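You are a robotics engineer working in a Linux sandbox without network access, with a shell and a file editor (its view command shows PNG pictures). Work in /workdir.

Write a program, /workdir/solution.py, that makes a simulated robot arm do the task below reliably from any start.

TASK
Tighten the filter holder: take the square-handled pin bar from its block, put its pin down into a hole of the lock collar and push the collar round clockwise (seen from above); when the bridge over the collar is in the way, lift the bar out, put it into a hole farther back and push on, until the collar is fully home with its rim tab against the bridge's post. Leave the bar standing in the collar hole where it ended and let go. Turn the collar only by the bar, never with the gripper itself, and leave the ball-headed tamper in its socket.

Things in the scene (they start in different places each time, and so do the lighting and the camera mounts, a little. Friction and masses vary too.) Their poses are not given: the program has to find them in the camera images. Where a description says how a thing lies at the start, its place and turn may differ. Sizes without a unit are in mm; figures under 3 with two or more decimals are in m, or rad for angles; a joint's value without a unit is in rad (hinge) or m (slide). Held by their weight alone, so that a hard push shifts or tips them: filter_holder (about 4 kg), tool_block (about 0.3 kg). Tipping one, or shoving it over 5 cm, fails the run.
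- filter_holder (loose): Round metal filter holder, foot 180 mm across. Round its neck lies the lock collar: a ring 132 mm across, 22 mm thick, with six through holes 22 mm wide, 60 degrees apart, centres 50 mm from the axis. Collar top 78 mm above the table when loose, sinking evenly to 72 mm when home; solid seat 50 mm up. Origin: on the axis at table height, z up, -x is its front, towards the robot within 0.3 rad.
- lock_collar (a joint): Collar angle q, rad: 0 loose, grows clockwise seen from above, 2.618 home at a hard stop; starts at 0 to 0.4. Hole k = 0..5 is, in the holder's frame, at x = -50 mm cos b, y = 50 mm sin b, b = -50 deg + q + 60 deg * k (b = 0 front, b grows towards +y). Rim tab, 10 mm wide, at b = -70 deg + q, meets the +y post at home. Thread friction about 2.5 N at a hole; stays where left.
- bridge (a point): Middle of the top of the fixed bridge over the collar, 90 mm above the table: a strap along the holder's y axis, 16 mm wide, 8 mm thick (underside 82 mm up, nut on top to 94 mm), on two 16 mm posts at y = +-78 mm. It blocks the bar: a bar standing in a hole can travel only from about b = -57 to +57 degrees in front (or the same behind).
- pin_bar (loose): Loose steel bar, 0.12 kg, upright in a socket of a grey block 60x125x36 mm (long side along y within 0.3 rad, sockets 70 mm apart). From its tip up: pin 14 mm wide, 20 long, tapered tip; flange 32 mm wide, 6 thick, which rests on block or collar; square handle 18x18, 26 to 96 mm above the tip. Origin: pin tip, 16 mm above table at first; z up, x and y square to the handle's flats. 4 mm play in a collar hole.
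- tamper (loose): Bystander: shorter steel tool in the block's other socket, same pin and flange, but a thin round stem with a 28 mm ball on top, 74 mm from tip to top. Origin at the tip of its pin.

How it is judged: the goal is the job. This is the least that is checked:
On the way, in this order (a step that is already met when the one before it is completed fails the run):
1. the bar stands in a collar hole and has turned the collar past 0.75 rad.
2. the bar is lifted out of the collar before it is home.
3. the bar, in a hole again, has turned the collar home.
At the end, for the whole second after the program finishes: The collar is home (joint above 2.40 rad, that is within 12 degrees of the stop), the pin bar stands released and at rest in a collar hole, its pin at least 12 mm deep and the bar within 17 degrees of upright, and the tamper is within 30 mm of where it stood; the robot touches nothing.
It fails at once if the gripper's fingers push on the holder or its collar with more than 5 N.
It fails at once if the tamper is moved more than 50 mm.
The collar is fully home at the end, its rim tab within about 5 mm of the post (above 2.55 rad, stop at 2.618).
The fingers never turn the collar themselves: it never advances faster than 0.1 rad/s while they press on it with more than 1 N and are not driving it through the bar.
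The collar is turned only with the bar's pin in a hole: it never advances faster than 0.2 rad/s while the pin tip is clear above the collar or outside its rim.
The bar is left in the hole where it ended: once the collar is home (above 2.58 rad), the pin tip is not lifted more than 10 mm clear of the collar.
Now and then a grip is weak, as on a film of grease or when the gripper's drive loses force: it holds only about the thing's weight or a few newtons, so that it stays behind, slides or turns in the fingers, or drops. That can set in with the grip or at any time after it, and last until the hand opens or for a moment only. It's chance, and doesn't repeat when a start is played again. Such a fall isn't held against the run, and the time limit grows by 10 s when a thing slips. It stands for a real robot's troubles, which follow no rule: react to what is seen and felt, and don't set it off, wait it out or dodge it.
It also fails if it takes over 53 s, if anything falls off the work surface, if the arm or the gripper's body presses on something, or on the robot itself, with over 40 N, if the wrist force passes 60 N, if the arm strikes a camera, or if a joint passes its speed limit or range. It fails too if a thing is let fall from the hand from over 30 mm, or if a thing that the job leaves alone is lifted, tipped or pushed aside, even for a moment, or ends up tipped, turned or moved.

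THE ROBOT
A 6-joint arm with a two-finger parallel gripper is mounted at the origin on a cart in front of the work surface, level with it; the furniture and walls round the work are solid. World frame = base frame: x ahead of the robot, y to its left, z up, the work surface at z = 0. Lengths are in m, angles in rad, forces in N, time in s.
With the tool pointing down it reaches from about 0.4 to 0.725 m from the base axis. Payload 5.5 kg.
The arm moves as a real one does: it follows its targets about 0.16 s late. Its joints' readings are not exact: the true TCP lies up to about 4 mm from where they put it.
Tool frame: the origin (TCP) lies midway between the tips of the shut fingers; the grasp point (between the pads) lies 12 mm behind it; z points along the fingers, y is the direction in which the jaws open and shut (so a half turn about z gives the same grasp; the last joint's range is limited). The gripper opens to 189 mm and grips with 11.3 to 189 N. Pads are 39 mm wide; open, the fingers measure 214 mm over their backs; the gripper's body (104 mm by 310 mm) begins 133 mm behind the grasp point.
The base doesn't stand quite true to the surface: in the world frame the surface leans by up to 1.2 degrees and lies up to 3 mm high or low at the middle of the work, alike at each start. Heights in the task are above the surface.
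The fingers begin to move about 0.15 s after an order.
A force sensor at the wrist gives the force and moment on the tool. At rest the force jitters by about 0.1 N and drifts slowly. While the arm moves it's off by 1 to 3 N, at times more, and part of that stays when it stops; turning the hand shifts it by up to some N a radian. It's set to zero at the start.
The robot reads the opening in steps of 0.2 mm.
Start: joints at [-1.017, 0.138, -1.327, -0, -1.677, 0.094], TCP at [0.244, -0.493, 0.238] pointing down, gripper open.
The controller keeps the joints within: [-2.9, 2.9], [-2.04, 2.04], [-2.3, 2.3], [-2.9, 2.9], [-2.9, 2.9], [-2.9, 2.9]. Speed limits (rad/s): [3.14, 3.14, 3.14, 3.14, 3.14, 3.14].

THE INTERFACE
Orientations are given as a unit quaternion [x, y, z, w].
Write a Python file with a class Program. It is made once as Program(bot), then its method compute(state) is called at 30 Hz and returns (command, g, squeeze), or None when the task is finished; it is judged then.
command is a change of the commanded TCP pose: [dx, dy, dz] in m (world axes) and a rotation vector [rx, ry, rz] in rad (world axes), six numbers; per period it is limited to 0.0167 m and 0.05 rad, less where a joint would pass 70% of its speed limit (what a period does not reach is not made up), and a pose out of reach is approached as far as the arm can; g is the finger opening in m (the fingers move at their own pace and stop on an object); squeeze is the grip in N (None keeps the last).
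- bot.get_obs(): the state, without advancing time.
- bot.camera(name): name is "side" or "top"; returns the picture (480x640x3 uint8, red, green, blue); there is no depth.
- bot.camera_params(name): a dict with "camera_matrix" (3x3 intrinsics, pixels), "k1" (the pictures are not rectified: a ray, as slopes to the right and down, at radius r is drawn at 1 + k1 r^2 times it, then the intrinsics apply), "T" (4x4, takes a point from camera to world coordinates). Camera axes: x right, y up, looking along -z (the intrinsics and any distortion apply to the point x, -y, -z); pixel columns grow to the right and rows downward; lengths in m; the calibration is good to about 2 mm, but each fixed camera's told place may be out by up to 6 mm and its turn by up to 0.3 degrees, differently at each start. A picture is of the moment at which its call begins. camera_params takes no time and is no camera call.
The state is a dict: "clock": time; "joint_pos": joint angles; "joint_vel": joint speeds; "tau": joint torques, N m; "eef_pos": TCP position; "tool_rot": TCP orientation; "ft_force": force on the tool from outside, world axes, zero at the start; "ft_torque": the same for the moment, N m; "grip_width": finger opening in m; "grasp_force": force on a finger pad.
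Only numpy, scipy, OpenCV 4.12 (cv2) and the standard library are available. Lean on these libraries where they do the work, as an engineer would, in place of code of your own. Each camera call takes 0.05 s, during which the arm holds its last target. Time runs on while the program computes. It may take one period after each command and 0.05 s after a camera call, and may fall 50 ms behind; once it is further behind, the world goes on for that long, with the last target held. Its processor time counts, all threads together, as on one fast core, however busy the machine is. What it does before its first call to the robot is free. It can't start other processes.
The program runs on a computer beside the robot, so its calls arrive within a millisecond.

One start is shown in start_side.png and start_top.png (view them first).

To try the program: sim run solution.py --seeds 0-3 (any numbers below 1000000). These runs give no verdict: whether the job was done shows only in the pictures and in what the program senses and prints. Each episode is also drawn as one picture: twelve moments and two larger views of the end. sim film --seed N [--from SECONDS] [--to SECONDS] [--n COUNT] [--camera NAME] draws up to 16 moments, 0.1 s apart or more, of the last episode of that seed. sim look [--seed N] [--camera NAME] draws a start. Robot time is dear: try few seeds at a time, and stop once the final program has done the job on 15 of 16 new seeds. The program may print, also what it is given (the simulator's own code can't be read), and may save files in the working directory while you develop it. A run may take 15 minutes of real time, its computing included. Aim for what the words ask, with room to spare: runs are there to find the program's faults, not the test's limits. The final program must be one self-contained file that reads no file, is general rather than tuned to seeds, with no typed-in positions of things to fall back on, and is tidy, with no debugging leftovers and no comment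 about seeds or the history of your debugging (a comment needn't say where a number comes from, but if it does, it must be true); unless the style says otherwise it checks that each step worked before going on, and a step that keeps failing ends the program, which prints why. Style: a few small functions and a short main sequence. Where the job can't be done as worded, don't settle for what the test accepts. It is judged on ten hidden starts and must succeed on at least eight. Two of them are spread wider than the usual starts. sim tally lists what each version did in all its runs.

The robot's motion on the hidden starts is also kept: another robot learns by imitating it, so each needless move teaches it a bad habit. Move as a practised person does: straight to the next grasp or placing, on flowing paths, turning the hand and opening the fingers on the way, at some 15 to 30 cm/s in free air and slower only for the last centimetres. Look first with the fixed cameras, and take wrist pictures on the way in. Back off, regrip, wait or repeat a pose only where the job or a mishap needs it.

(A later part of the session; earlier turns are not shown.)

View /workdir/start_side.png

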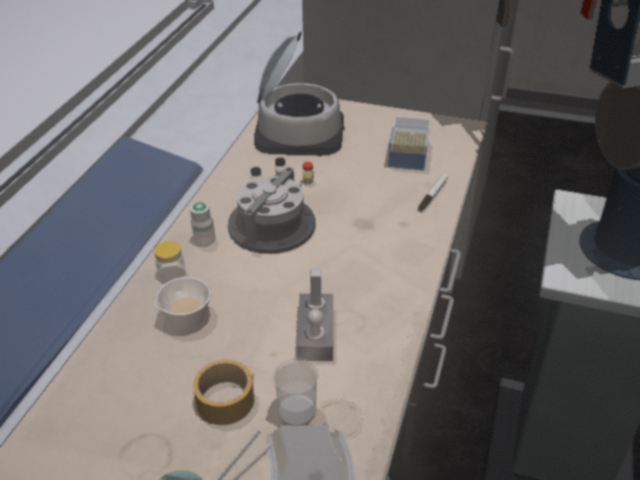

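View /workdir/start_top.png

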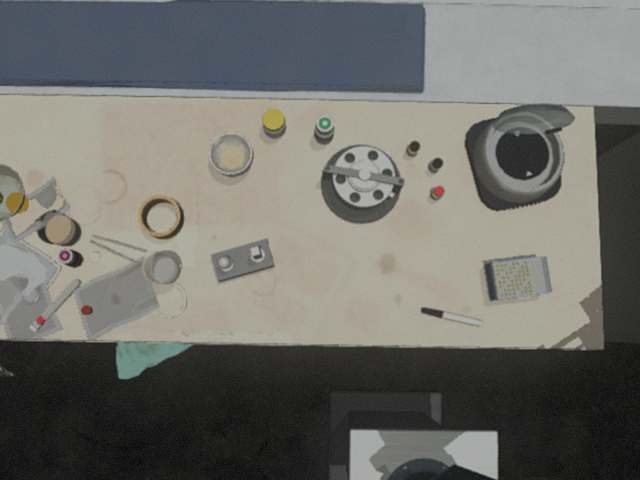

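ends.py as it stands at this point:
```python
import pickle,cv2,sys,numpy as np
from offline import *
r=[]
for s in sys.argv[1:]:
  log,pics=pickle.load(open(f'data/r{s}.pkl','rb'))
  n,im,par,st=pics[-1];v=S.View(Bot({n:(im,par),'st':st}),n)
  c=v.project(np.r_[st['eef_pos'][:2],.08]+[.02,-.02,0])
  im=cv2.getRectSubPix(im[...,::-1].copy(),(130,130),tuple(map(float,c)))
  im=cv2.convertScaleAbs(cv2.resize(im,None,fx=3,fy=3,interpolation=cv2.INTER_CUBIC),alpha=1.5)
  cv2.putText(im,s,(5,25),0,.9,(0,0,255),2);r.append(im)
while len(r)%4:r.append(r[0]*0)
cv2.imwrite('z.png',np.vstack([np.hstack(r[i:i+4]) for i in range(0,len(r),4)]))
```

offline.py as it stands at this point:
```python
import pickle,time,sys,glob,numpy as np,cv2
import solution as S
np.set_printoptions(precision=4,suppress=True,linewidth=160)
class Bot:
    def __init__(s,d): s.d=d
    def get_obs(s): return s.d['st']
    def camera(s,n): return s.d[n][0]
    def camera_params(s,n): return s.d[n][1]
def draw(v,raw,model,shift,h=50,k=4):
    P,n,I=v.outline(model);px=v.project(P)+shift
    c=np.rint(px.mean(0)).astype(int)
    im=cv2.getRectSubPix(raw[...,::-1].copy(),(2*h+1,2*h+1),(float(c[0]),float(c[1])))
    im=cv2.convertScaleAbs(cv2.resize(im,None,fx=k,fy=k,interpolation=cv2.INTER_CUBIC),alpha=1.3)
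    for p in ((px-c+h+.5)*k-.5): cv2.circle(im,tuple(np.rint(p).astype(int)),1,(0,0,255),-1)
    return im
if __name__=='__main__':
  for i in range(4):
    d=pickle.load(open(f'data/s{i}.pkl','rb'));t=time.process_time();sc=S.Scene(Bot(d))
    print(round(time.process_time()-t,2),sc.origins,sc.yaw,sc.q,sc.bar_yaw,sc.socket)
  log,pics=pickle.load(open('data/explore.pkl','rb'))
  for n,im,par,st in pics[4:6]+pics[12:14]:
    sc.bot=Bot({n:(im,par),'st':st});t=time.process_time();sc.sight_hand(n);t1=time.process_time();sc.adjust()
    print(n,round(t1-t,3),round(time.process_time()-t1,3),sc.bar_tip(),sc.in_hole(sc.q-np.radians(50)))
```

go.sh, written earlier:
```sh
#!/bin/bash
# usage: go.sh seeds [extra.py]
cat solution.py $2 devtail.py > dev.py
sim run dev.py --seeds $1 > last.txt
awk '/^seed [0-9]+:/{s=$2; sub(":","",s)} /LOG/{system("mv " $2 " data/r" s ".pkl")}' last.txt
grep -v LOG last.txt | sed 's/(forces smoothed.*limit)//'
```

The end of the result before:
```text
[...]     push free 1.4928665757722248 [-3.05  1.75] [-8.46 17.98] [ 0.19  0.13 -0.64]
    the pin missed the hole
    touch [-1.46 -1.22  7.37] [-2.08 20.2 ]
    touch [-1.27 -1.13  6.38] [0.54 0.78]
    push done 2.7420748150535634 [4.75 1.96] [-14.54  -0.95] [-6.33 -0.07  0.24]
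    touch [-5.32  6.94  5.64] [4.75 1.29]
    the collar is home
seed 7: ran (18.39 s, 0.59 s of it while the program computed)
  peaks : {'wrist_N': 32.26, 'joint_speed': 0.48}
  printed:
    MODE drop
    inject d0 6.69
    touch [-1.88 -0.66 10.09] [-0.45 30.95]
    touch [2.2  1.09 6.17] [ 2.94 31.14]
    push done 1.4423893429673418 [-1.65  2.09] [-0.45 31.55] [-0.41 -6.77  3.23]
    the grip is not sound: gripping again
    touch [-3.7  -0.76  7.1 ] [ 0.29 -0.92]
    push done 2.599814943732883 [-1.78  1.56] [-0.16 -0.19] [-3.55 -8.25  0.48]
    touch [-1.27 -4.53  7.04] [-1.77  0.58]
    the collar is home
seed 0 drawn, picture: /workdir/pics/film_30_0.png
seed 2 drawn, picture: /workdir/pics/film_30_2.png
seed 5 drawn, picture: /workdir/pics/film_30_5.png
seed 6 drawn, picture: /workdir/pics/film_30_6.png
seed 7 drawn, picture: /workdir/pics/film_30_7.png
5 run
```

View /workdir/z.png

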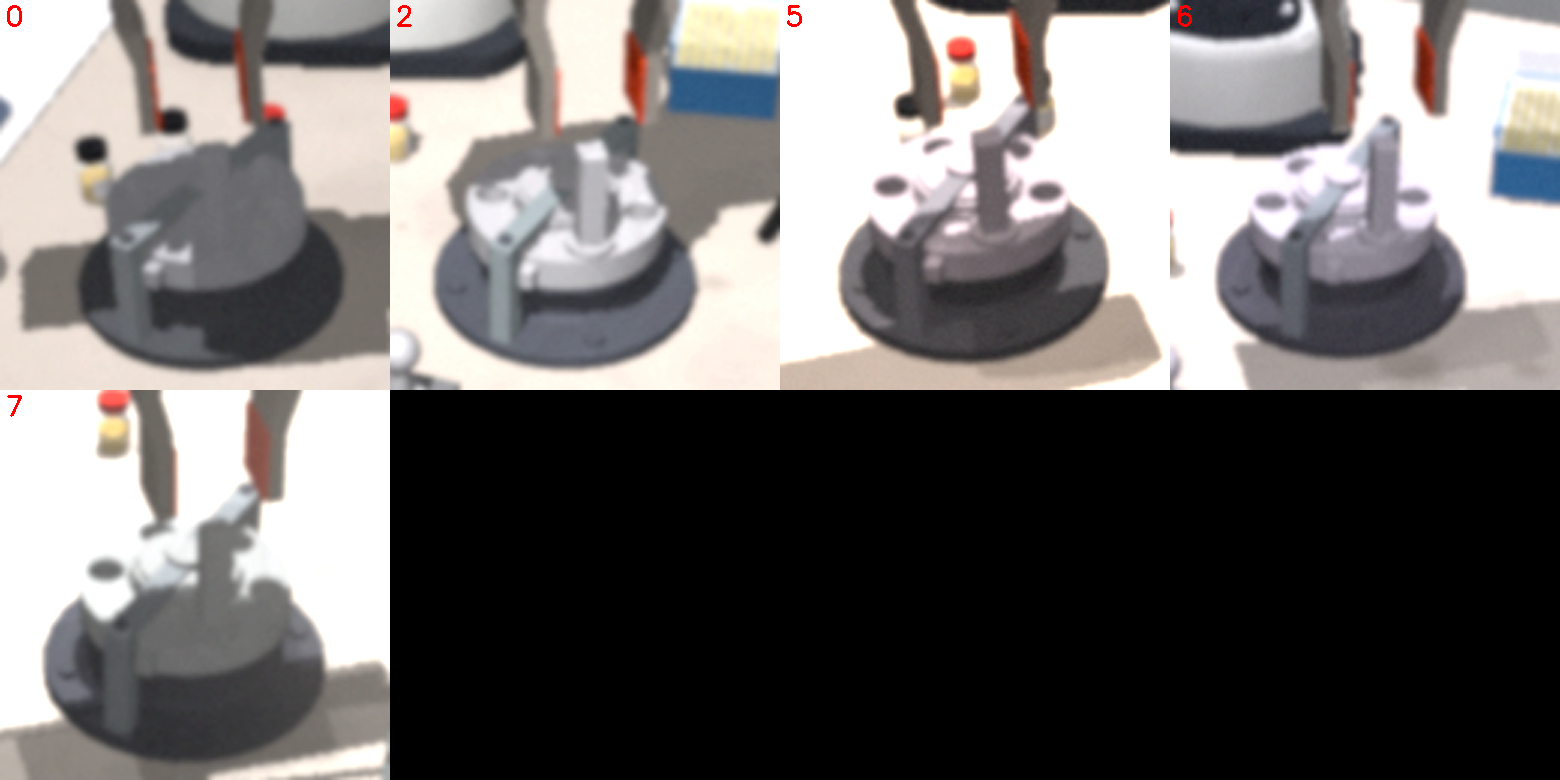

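```bash
cd /workdir; ./go.sh 11-18 | grep -v drawn; python3 ends.py 11 12 13 14 15 16 17 18; python3 scan.py 11 12 13 14 15 16 17 18 | cut -c1-200
cat > blk.py <<'E'
from offline import *
for s in sys.argv[1:]:
  log,pics=pickle.load(open(f'data/r{s}.pkl','rb'))
  d={n:(im,par) for n,im,par,st in pics[:2]};d['st']=pics[0][3];sc=S.Scene(Bot(d));o=sc.origins['block']
  y0=np.arctan2(-sc.socket[0],sc.socket[1]);out=[]
  for n,im,par,st in (pics[1],pics[-1]):
    v=S.View(Bot({n:(im,par),'st':st}),n);b=lambda y:S.block_model(o,y,0)[::2]
    (y,),a,p=v.fit(b,(y0,),v.match(b(y0),12)[1]);out.append(np.r_[y,p-v.project(a)])
  print(s,'block yaw, px shift',(out[1]-out[0]).round(2))
E
python3 blk.py 11 12 13 14 15 16 17 18
python3 - <<'E'
import pickle,numpy as np
log,_=pickle.load(open('/workdir/data/r12.pkl','rb'))
t=np.array([l['clock'] for l in log]);p=np.array([l['place'] for l in log]);v=np.linalg.norm(np.diff(p[:,:3],axis=0),axis=1)/np.diff(t)
last=None
for i in range(0,len(v),3):
    w=log[i]['where'].split('/');w='/'.join(w[:-1]) or w[-1]
    if w!=last: print('\n%.1f %s:'%(t[i],w),end=' ');last=w
    print('%.0f'%(v[i]*100),end=' ')
E
```

View /workdir/z.png

```text
seed 11: ran (17.29 s, 0.56 s of it while the program computed)
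  peaks : {'wrist_N': 14.59, 'joint_speed': 0.48}
  printed:
    touch [-1.68 -0.38  6.28] [0.02 0.25]
    push done 1.4489454129232648 [-1.72  1.91] [0.02 0.9 ] [-0.85 -5.31  0.38]
    touch [-1.03  0.21  5.61] [-0.01  0.19]
    push done 2.617047701483604 [-1.85  1.62] [0.01 1.09] [-4.58 -6.61  0.57]
    touch [-1.95 -4.9   4.85] [-1.78  0.96]
    the collar is home
seed 12: ran (18.12 s, 0.62 s of it while the program computed)
  peaks : {'wrist_N': 15.32, 'joint_speed': 0.48}
  printed:
    touch [-1.83 -0.18  7.71] [-0.01 -0.76]
    push done 1.460146191484989 [-2.05  1.9 ] [-0.01 -0.11] [-0.29 -5.51 -0.58]
    touch [-0.58  1.1   5.16] [-0.06  0.2 ]
    push done 2.6094153103829876 [-2.31  1.63] [-0.07  0.09] [-3.94 -6.82  0.67]
    touch [-1.31 -3.56  4.16] [-2.26  1.12]
    the collar is home
seed 13: ran (18.23 s, 0.6 s of it while the program computed)
  peaks : {'wrist_N': 14.11, 'joint_speed': 0.48}
  printed:
    touch [-1.38 -0.49  4.45] [0.04 0.21]
    push done 1.458095361944778 [-1.63  1.76] [0.04 0.88] [-0.85 -4.47 -0.7 ]
    touch [-0.81  1.13  4.99] [-0.04  0.21]
    push done 2.6240334077737226 [-1.56  1.65] [0.   1.08] [-4.19 -6.97  0.16]
    touch [-2.31 -3.7   4.86] [-1.61  1.04]
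    the collar is home
seed 14: ran (18.12 s, 0.59 s of it while the program computed)
  peaks : {'wrist_N': 16.24, 'joint_speed': 0.47}
  printed:
    touch [-0.74  3.81  7.12] [-0.43 -1.31]
    push done 1.467062345961292 [-2.31  1.77] [-0.43 -0.62] [ 2.17 -5.52 -1.27]
    touch [-1.25  2.33  5.54] [-0.05  0.23]
    push done 2.6385623380064493 [-1.8   1.58] [-0.48 -0.39] [-2.49 -7.68  2.14]
    touch [-1.39 -5.17  5.16] [-1.84  1.45]
    the collar is home
seed 15: ran (17.53 s, 0.57 s of it while the program computed)
  peaks : {'wrist_N': 15.86, 'joint_speed': 0.47}
  printed:
    touch [-1.3  -0.27  4.79] [-0.01  0.35]
    push done 1.4395041425805706 [-1.75  1.91] [-0.01  1.04] [-0.91 -4.68  0.54]
    touch [-1.77  0.95  7.73] [-0.07 -0.1 ]
    push done 2.6125511837299134 [-1.86  1.7 ] [-0.08  0.94] [-4.3  -6.68  1.67]
    touch [-3.75 -5.59  5.29] [-2.13  1.51]
    the collar is home
seed 16: ran (17.12 s, 0.59 s of it while the program computed)
  peaks : {'wrist_N': 15.13, 'joint_speed': 0.49}
  printed:
    touch [-2.01  0.99  9.2 ] [0.02 2.47]
    push done 1.443464668602649 [-1.46  1.77] [0.02 3.08] [-1.   -4.4   1.65]
    touch [-1.2   1.45  8.57] [-0.04  0.28]
    push done 2.6407097089028224 [-1.31  1.7 ] [-0.02  3.36] [-4.58 -6.75  2.38]
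    touch [-2.11 -3.24  5.27] [-1.29  1.39]
    the collar is home
seed 17: ran (18.77 s, 0.57 s of it while the program computed)
  peaks : {'wrist_N': 14.49, 'joint_speed': 0.48}
  printed:
    touch [-4.33 -2.19  7.87] [ 0.39 -3.03]
    push done 1.45270546532785 [-0.59  1.74] [ 0.39 -2.34] [-4.72 -1.08  0.42]
    touch [0.01 0.37 5.86] [-0.08  0.23]
    push done 2.7175136828008273 [0.11 1.87] [ 0.31 -2.1 ] [-5.18 -5.75 -0.09]
    touch [-2.23 -1.96  4.11] [0.27 1.21]
    the collar is home
seed 18: ran (17.39 s, 0.62 s of it while the program computed)
  peaks : {'wrist_N': 15.08, 'joint_speed': 0.48}
  printed:
    touch [-1.93 -0.09  8.8 ] [-0.01 -4.45]
    push done 1.436384935399857 [-2.06  1.91] [-0.01 -3.77] [-0.54 -4.72  0.33]
    touch [-1.3   0.37  5.56] [0.   0.23]
    push done 2.6025680167334344 [-2.24  1.66] [-0.01 -3.55] [-3.87 -7.08  0.62]
    touch [-0.99 -5.13  4.36] [-2.55  1.16]
    the collar is home
8 run
11 block yaw, px shift [-0.   -0.07  0.15]
12 block yaw, px shift [-0.01  0.28 -0.04]
13 block yaw, px shift [-0.01  0.21 -0.06]
14 block yaw, px shift [-0.01  0.38 -0.18]
15 block yaw, px shift [-0.    0.03 -0.12]
16 block yaw, px shift [-0.02  0.52 -0.14]
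17 block yaw, px shift [-0.01  0.21 -0.11]
18 block yaw, px shift [-0.    0.02  0.03]

0.0 come_in/travel: 0 1 8 19 25 27 28 27 26 26 27 27 27 27 28 29 29 29 28 28 28 28 28 29 29 28 27 27 27 27 26 26 27 28 
4.1 come_in: 28 27 21 8 
4.6 grip: 7 16 15 14 13 11 6 2 0 0 
5.6 carry: 0 0 0 6 15 17 16 
6.3 carry/come_in/travel: 16 17 21 26 28 29 30 30 30 30 30 30 
7.5 carry/come_in: 30 28 15 
7.9 stroke: 7 14 
8.1 stroke/seat/touch_down: 13 10 7 5 4 4 4 4 3 3 2 2 2 2 1 
9.6 stroke/drive: 0 1 3 5 5 6 6 6 6 6 6 6 6 
10.9 carry: 5 1 2 5 13 17 15 8 2 5 7 7 7 7 
12.3 stroke: 7 7 
12.5 stroke/seat/touch_down: 6 8 8 6 4 4 5 4 4 3 2 2 2 2 
13.9 stroke/drive: 1 0 2 4 5 6 6 6 6 6 6 6 5 3 2 1 
15.5 let_go/ease_off: 0 
15.6 let_go: 1 0 1 1 2 11 17 17 14 8 2 
Traceback (most recent call last):
  File "/workdir/scan.py", line 13, in <module>
    print(s,sc.origins['holder'].round(3),sc.origins['block'].round(3),np.round([sc.yaw,sc.q,sc.bar_yaw],2),'corr',((sc.origins['holder']-o0['holder'])*1e3).round(1),'hand',np.round(sco,2),'res',np.round(res,1),'w%.1f %.1f'%(w[0]*1e3,w[12]*1e3),dips)
                                                                                                                                                                                                                                 ~^^^
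IndexError: list index out of range
```

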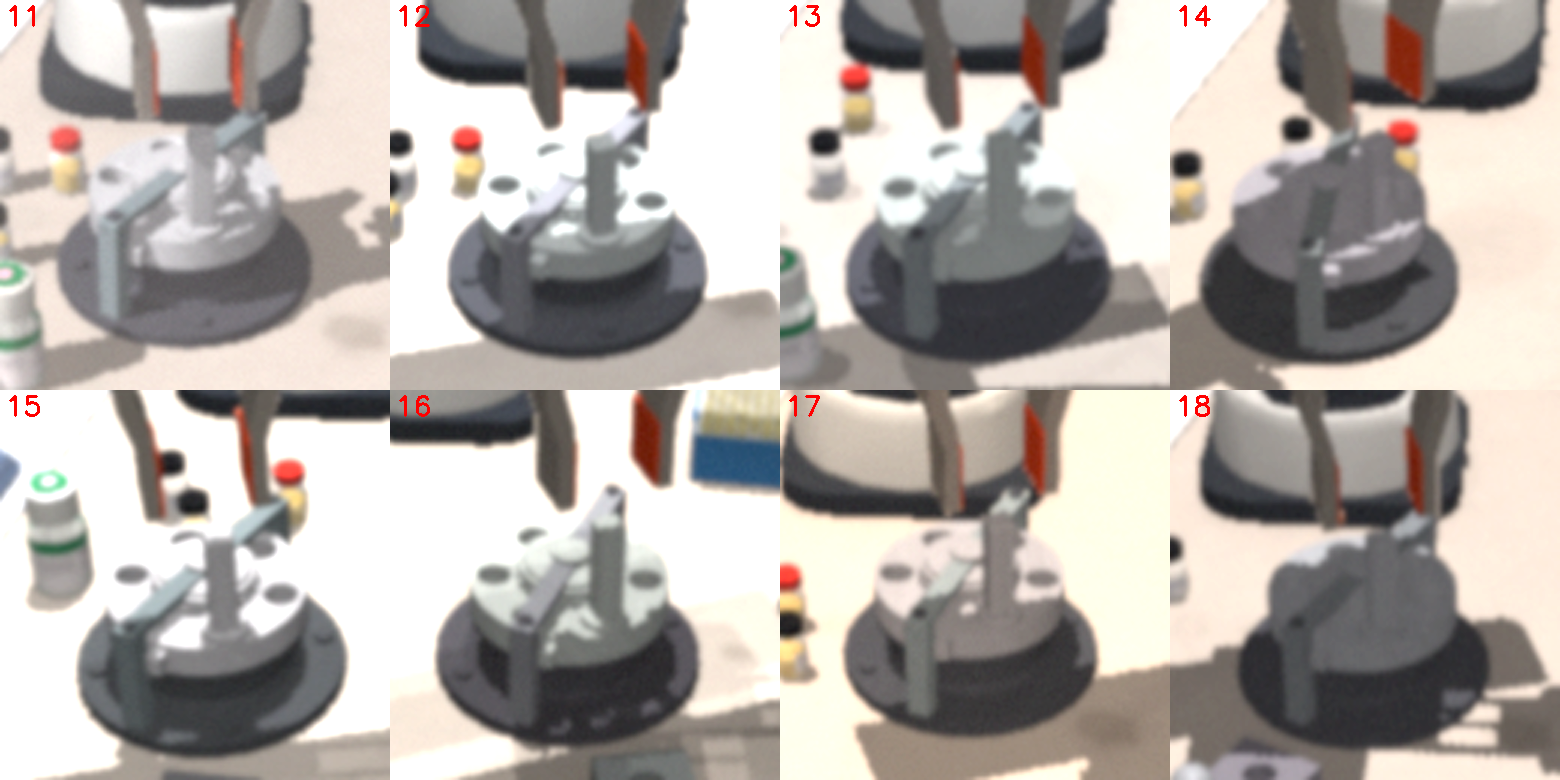

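```bash
cd /workdir; cat > sight.py <<'E'
from offline import *
ims=[]
for s in sys.argv[1:]:
  log,pics=pickle.load(open(f'data/r{s}.pkl','rb'))
  d={n:(im,par) for n,im,par,st in pics[:2]};d['st']=pics[0][3];sc=S.Scene(Bot(d))
  touch=[l for l in log if l['where'].endswith('push')][0]['place']
  for k,(n,im,par,st) in enumerate(pics[2:6]):
    sc.bot=Bot({n:(im,par),'st':st});sc.sight_hand(n);v,t,o,p=sc.sightings[-1]
    ims.append(draw(v,im,S.hand_model(st),p-v.project(o),120,2))
    if k%2:
      sc.adjust();res=[np.linalg.norm(v.project(o+sc.origins.get(t,0),sc.errors[v.name])-p) for v,t,o,p in sc.sightings]
      print(s,(sc.origins['holder']*1e3).round(1),(sc.origins['block']*1e3).round(1),'touch dz %.1f'%(sc.off_track(touch)[1]*1e3),np.round(res,1),np.round([sc.yaw,sc.q],3))
cv2.imwrite('z.png',np.vstack([np.hstack(ims[i:i+4]) for i in range(0,min(16,len(ims)),4)]))
E
python3 sight.py 16 17 18 14 11 12 13 15 3 8 9 10
```

View /workdir/z.png

```text
16 [540.3  96.   -7.2] [433.5 274.2  -1.3] touch dz 2.8 [0.3 0.3 0.6 0.5 0.2 0.2] [-0.086  0.071]
16 [540.3  96.1  -7.5] [433.5 274.3  -1.4] touch dz 3.1 [0.3 0.3 0.6 0.5 0.2 0.1 0.1 0.1] [-0.086  0.071]
17 [622.5  27.3  -6. ] [469.4 423.1  -3.2] touch dz -3.1 [0.1 0.1 0.5 0.4 0.3 0.4] [-0.076  0.25 ]
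17 [621.2  27.2  -6.8] [469.1 423.3  -3.7] touch dz -2.3 [0.3 0.3 0.5 0.4 0.3 0.8 0.1 0.7] [-0.076  0.25 ]
18 [635.7  45.7  -7.2] [658.2 247.3  -5.3] touch dz -4.2 [0.1 0.1 0.1 0.1 0.3 0.2] [-0.255  0.266]
18 [635.6  45.   -7.6] [658.1 246.8  -5.7] touch dz -3.8 [0.2 0.2 0.1 0.1 0.2 0.2 0.5 0. ] [-0.255  0.266]
14 [697.4 107.2  -5.9] [506.2 374.5  -2.7] touch dz -0.7 [0.1 0.1 0.  0.  0.2 0.1] [0.209 0.251]
14 [695.9 106.9  -6. ] [505.7 374.5  -2.4] touch dz -0.6 [0.2 0.2 0.  0.  0.5 0.2 0.6 0.1] [0.209 0.251]
11 [644.7  53.9  -7. ] [496.8 300.3  -3.7] touch dz -0.0 [0.1 0.1 0.1 0.1 0.1 0.2] [-0.284  0.209]
11 [644.6  51.4  -8. ] [496.8 299.2  -4.2] touch dz 0.9 [0.1 0.2 0.1 0.1 0.7 0.6 0.8 0.6] [-0.284  0.209]
12 [626.   88.3  -5.6] [391.7 418.3  -2.6] touch dz -1.3 [0.2 0.2 0.3 0.2 0.2 0.1] [-0.193  0.375]
12 [624.9  88.2  -6.8] [391.3 418.4  -2.7] touch dz -0.1 [0.1 0.2 0.3 0.2 0.4 0.3 0.1 0.5] [-0.193  0.375]
13 [638.7 112.   -7.8] [477.8 420.5  -2.9] touch dz 0.4 [0.1 0.1 0.2 0.2 0.2 0.2] [-0.149  0.046]
13 [638.1 111.9  -8.3] [477.6 420.5  -3.1] touch dz 0.9 [0.1 0.1 0.2 0.2 0.4 0.1 0.2 0.3] [-0.149  0.046]
15 [689.3 176.3  -3.8] [629.6 372.   -1.3] touch dz -0.6 [0.1 0.1 0.1 0.1 0.2 0.1] [-0.28   0.088]
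15 [689.1 174.3  -5.5] [629.5 370.9  -2.5] touch dz 1.0 [0.1 0.1 0.1 0.1 1.3 0.2 1.4 0.2] [-0.28   0.088]
3 [515.9  96.6  -5. ] [425.9 420.7  -1.6] touch dz -2.8 [0.1 0.1 0.  0.  0.1 0.1] [0.047 0.256]
3 [515.5  96.9  -7.4] [425.9 421.2  -2.3] touch dz -0.4 [0.1 0.1 0.  0.  0.3 0.4 0.3 0.6] [0.047 0.256]
8 [628.6   7.7  -7.4] [495.  208.7  -4.6] touch dz -1.4 [0.1 0.1 0.1 0.1 0.1 0.3] [0.169 0.239]
8 [628.    7.6  -6.9] [494.7 208.6  -4.3] touch dz -1.9 [0.1 0.1 0.1 0.1 0.1 0.5 0.  0.4] [0.169 0.239]
9 [649.7  -5.   -7.8] [501.7 386.6  -1.8] touch dz -0.7 [0.2 0.3 0.1 0.  0.4 0.2] [0.174 0.293]
9 [647.4  -5.5  -7.2] [501.  386.6  -1.6] touch dz -1.4 [0.1 0.1 0.1 0.1 0.1 0.6 0.1 0.6] [0.174 0.293]
10 [679.5  53.6  -6.8] [624.1 311.5  -3.6] touch dz -0.7 [0.1 0.1 0.2 0.1 0.2 0.2] [-0.215  0.294]
10 [679.2  53.9  -6.6] [623.9 311.7  -3.5] touch dz -0.9 [0.1 0.1 0.2 0.1 0.3 0.1 0.1 0.1] [-0.215  0.294]
```

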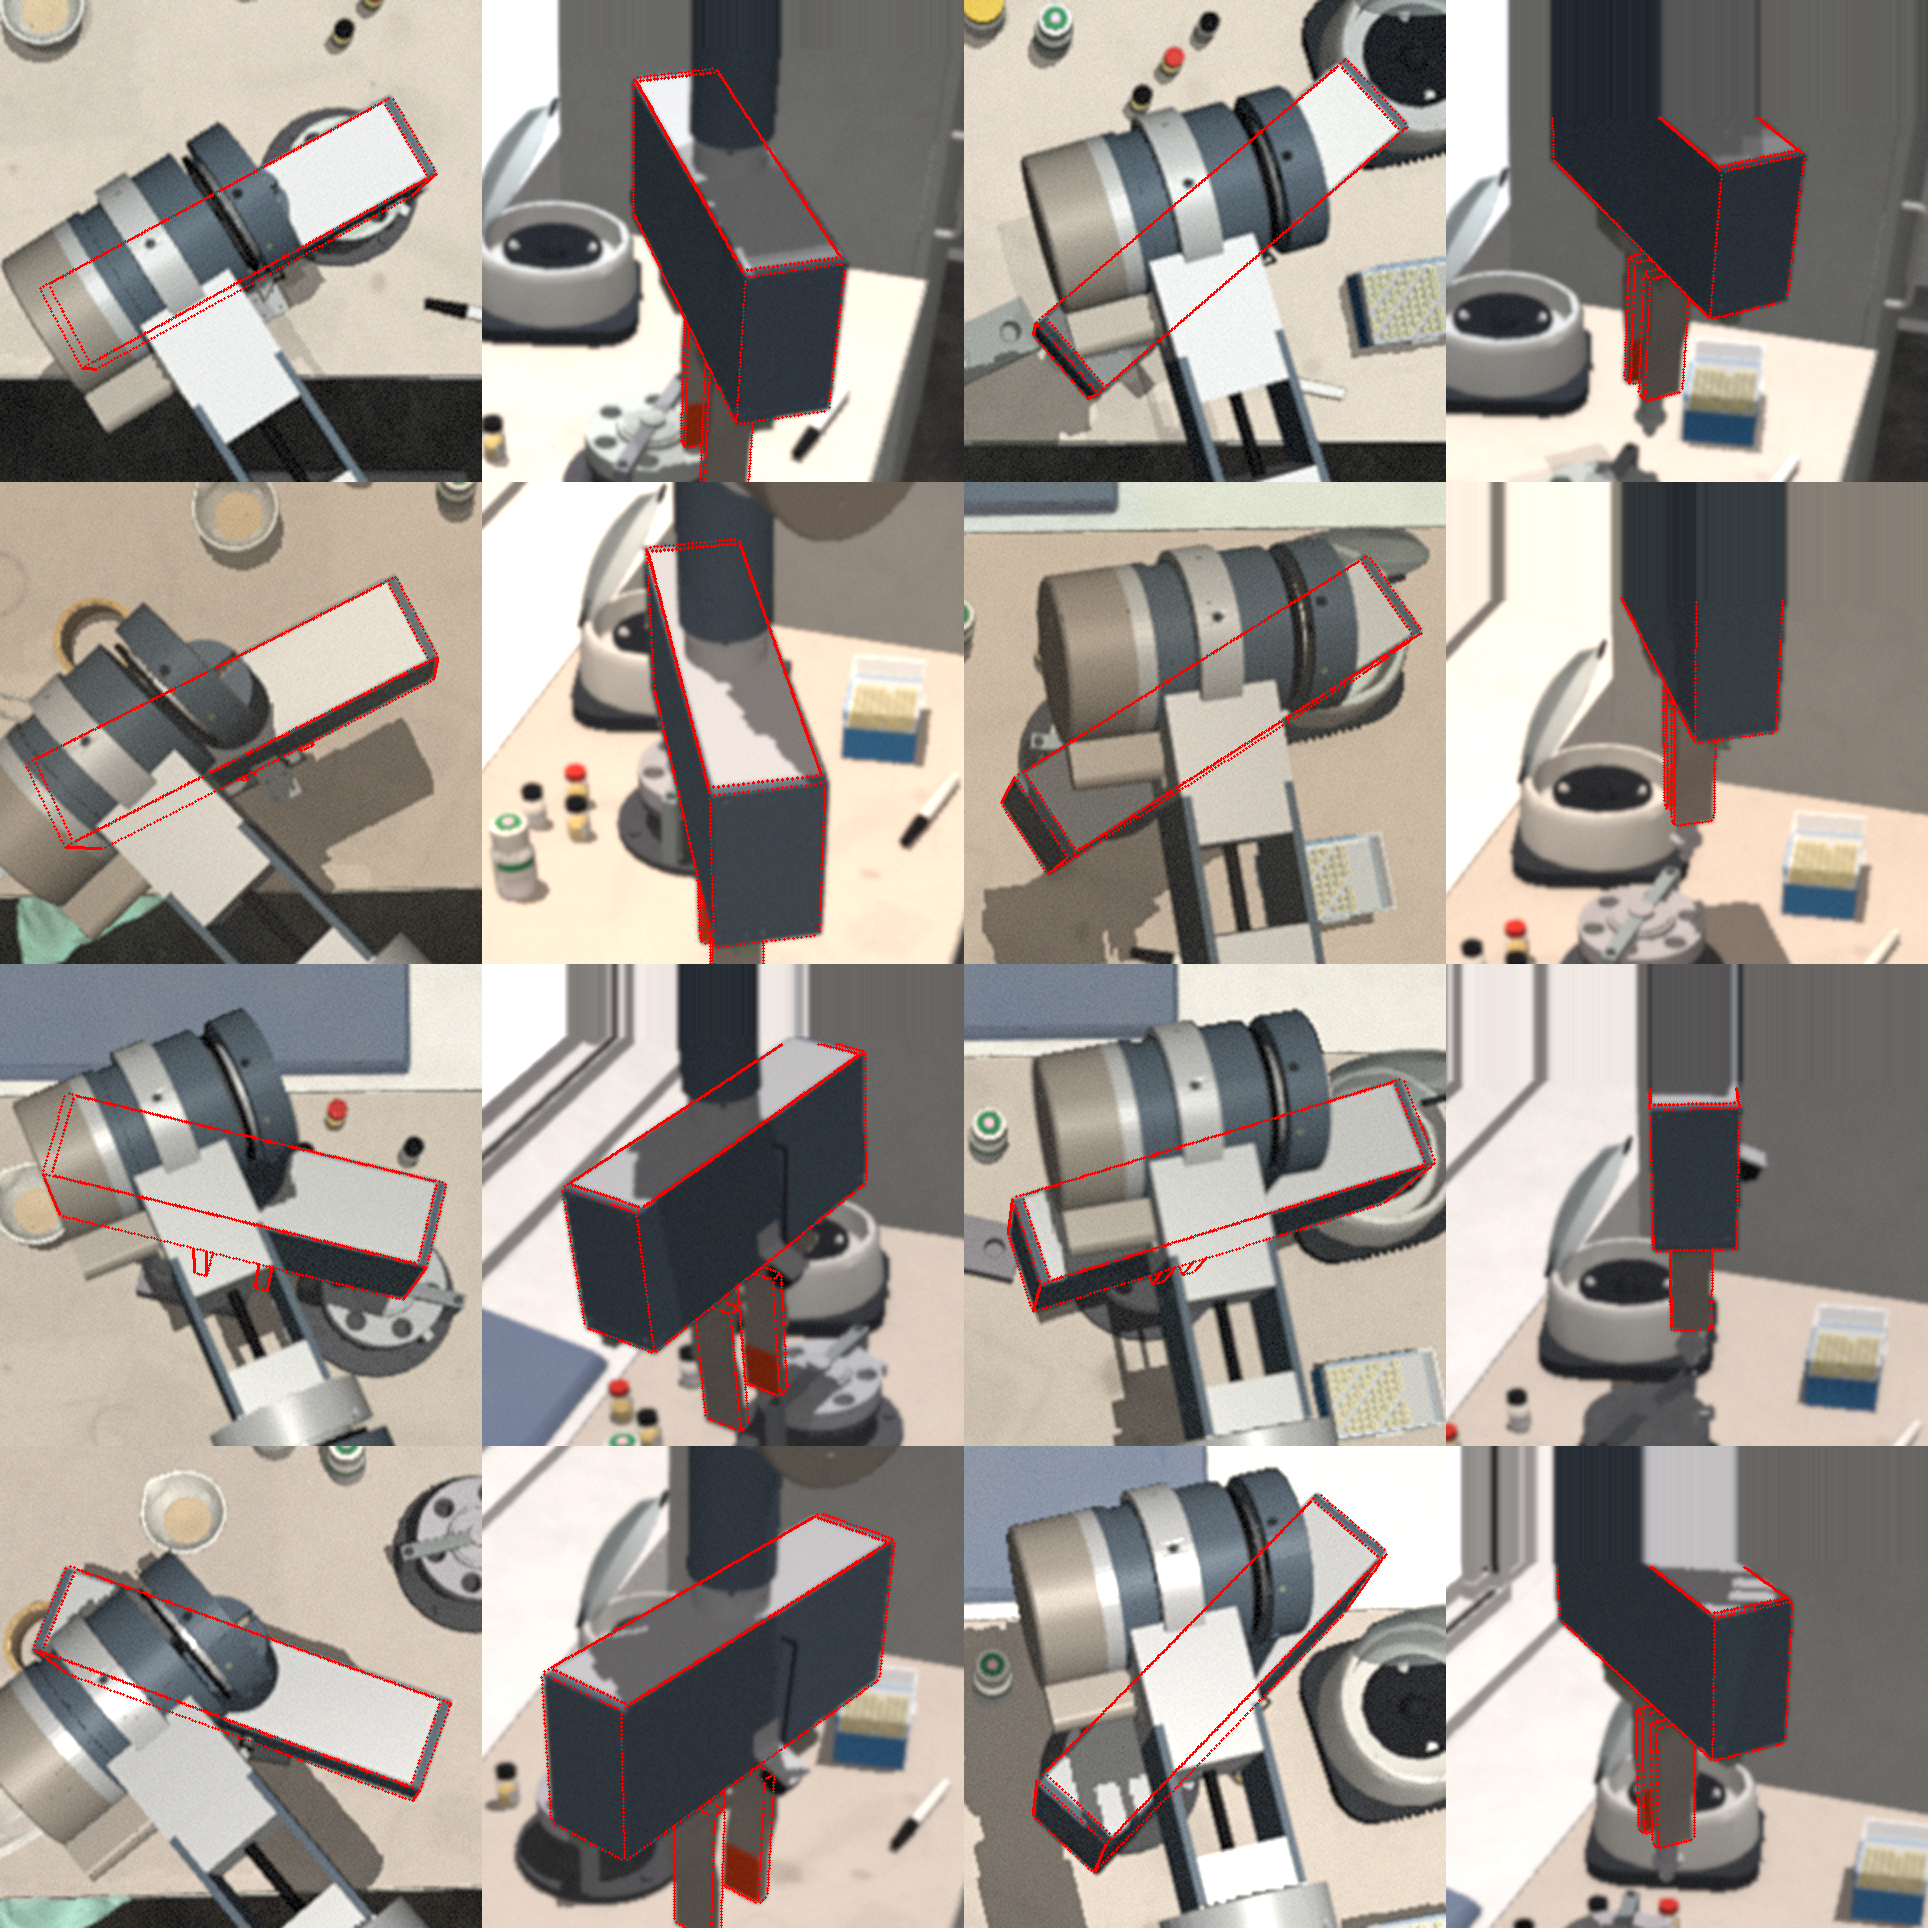

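```bash
cd /workdir; cat > bfit.py <<'E'
from offline import *
ims=[]
class Sc(S.Scene):
    def adjust(s): pass
for s in sys.argv[1:]:
  log,pics=pickle.load(open(f'data/r{s}.pkl','rb'))
  d={n:(im,par) for n,im,par,st in pics[:2]};d['st']=pics[0][3];sc=Sc(Bot(d))
  for v,t,o,p in sc.sightings[2:]:
    O=sc.origins[t];m=S.block_model(O,np.arctan2(-sc.socket[0],sc.socket[1]),sc.bar_yaw)
    ims.append(draw(v,d[v.name][0],m,p-v.project(o+O),42,6))
cv2.imwrite('z.png',np.vstack([np.hstack(ims[i:i+4]) for i in range(0,len(ims),4)]))
E
python3 bfit.py 16 17 18 12
```

View /workdir/z.png

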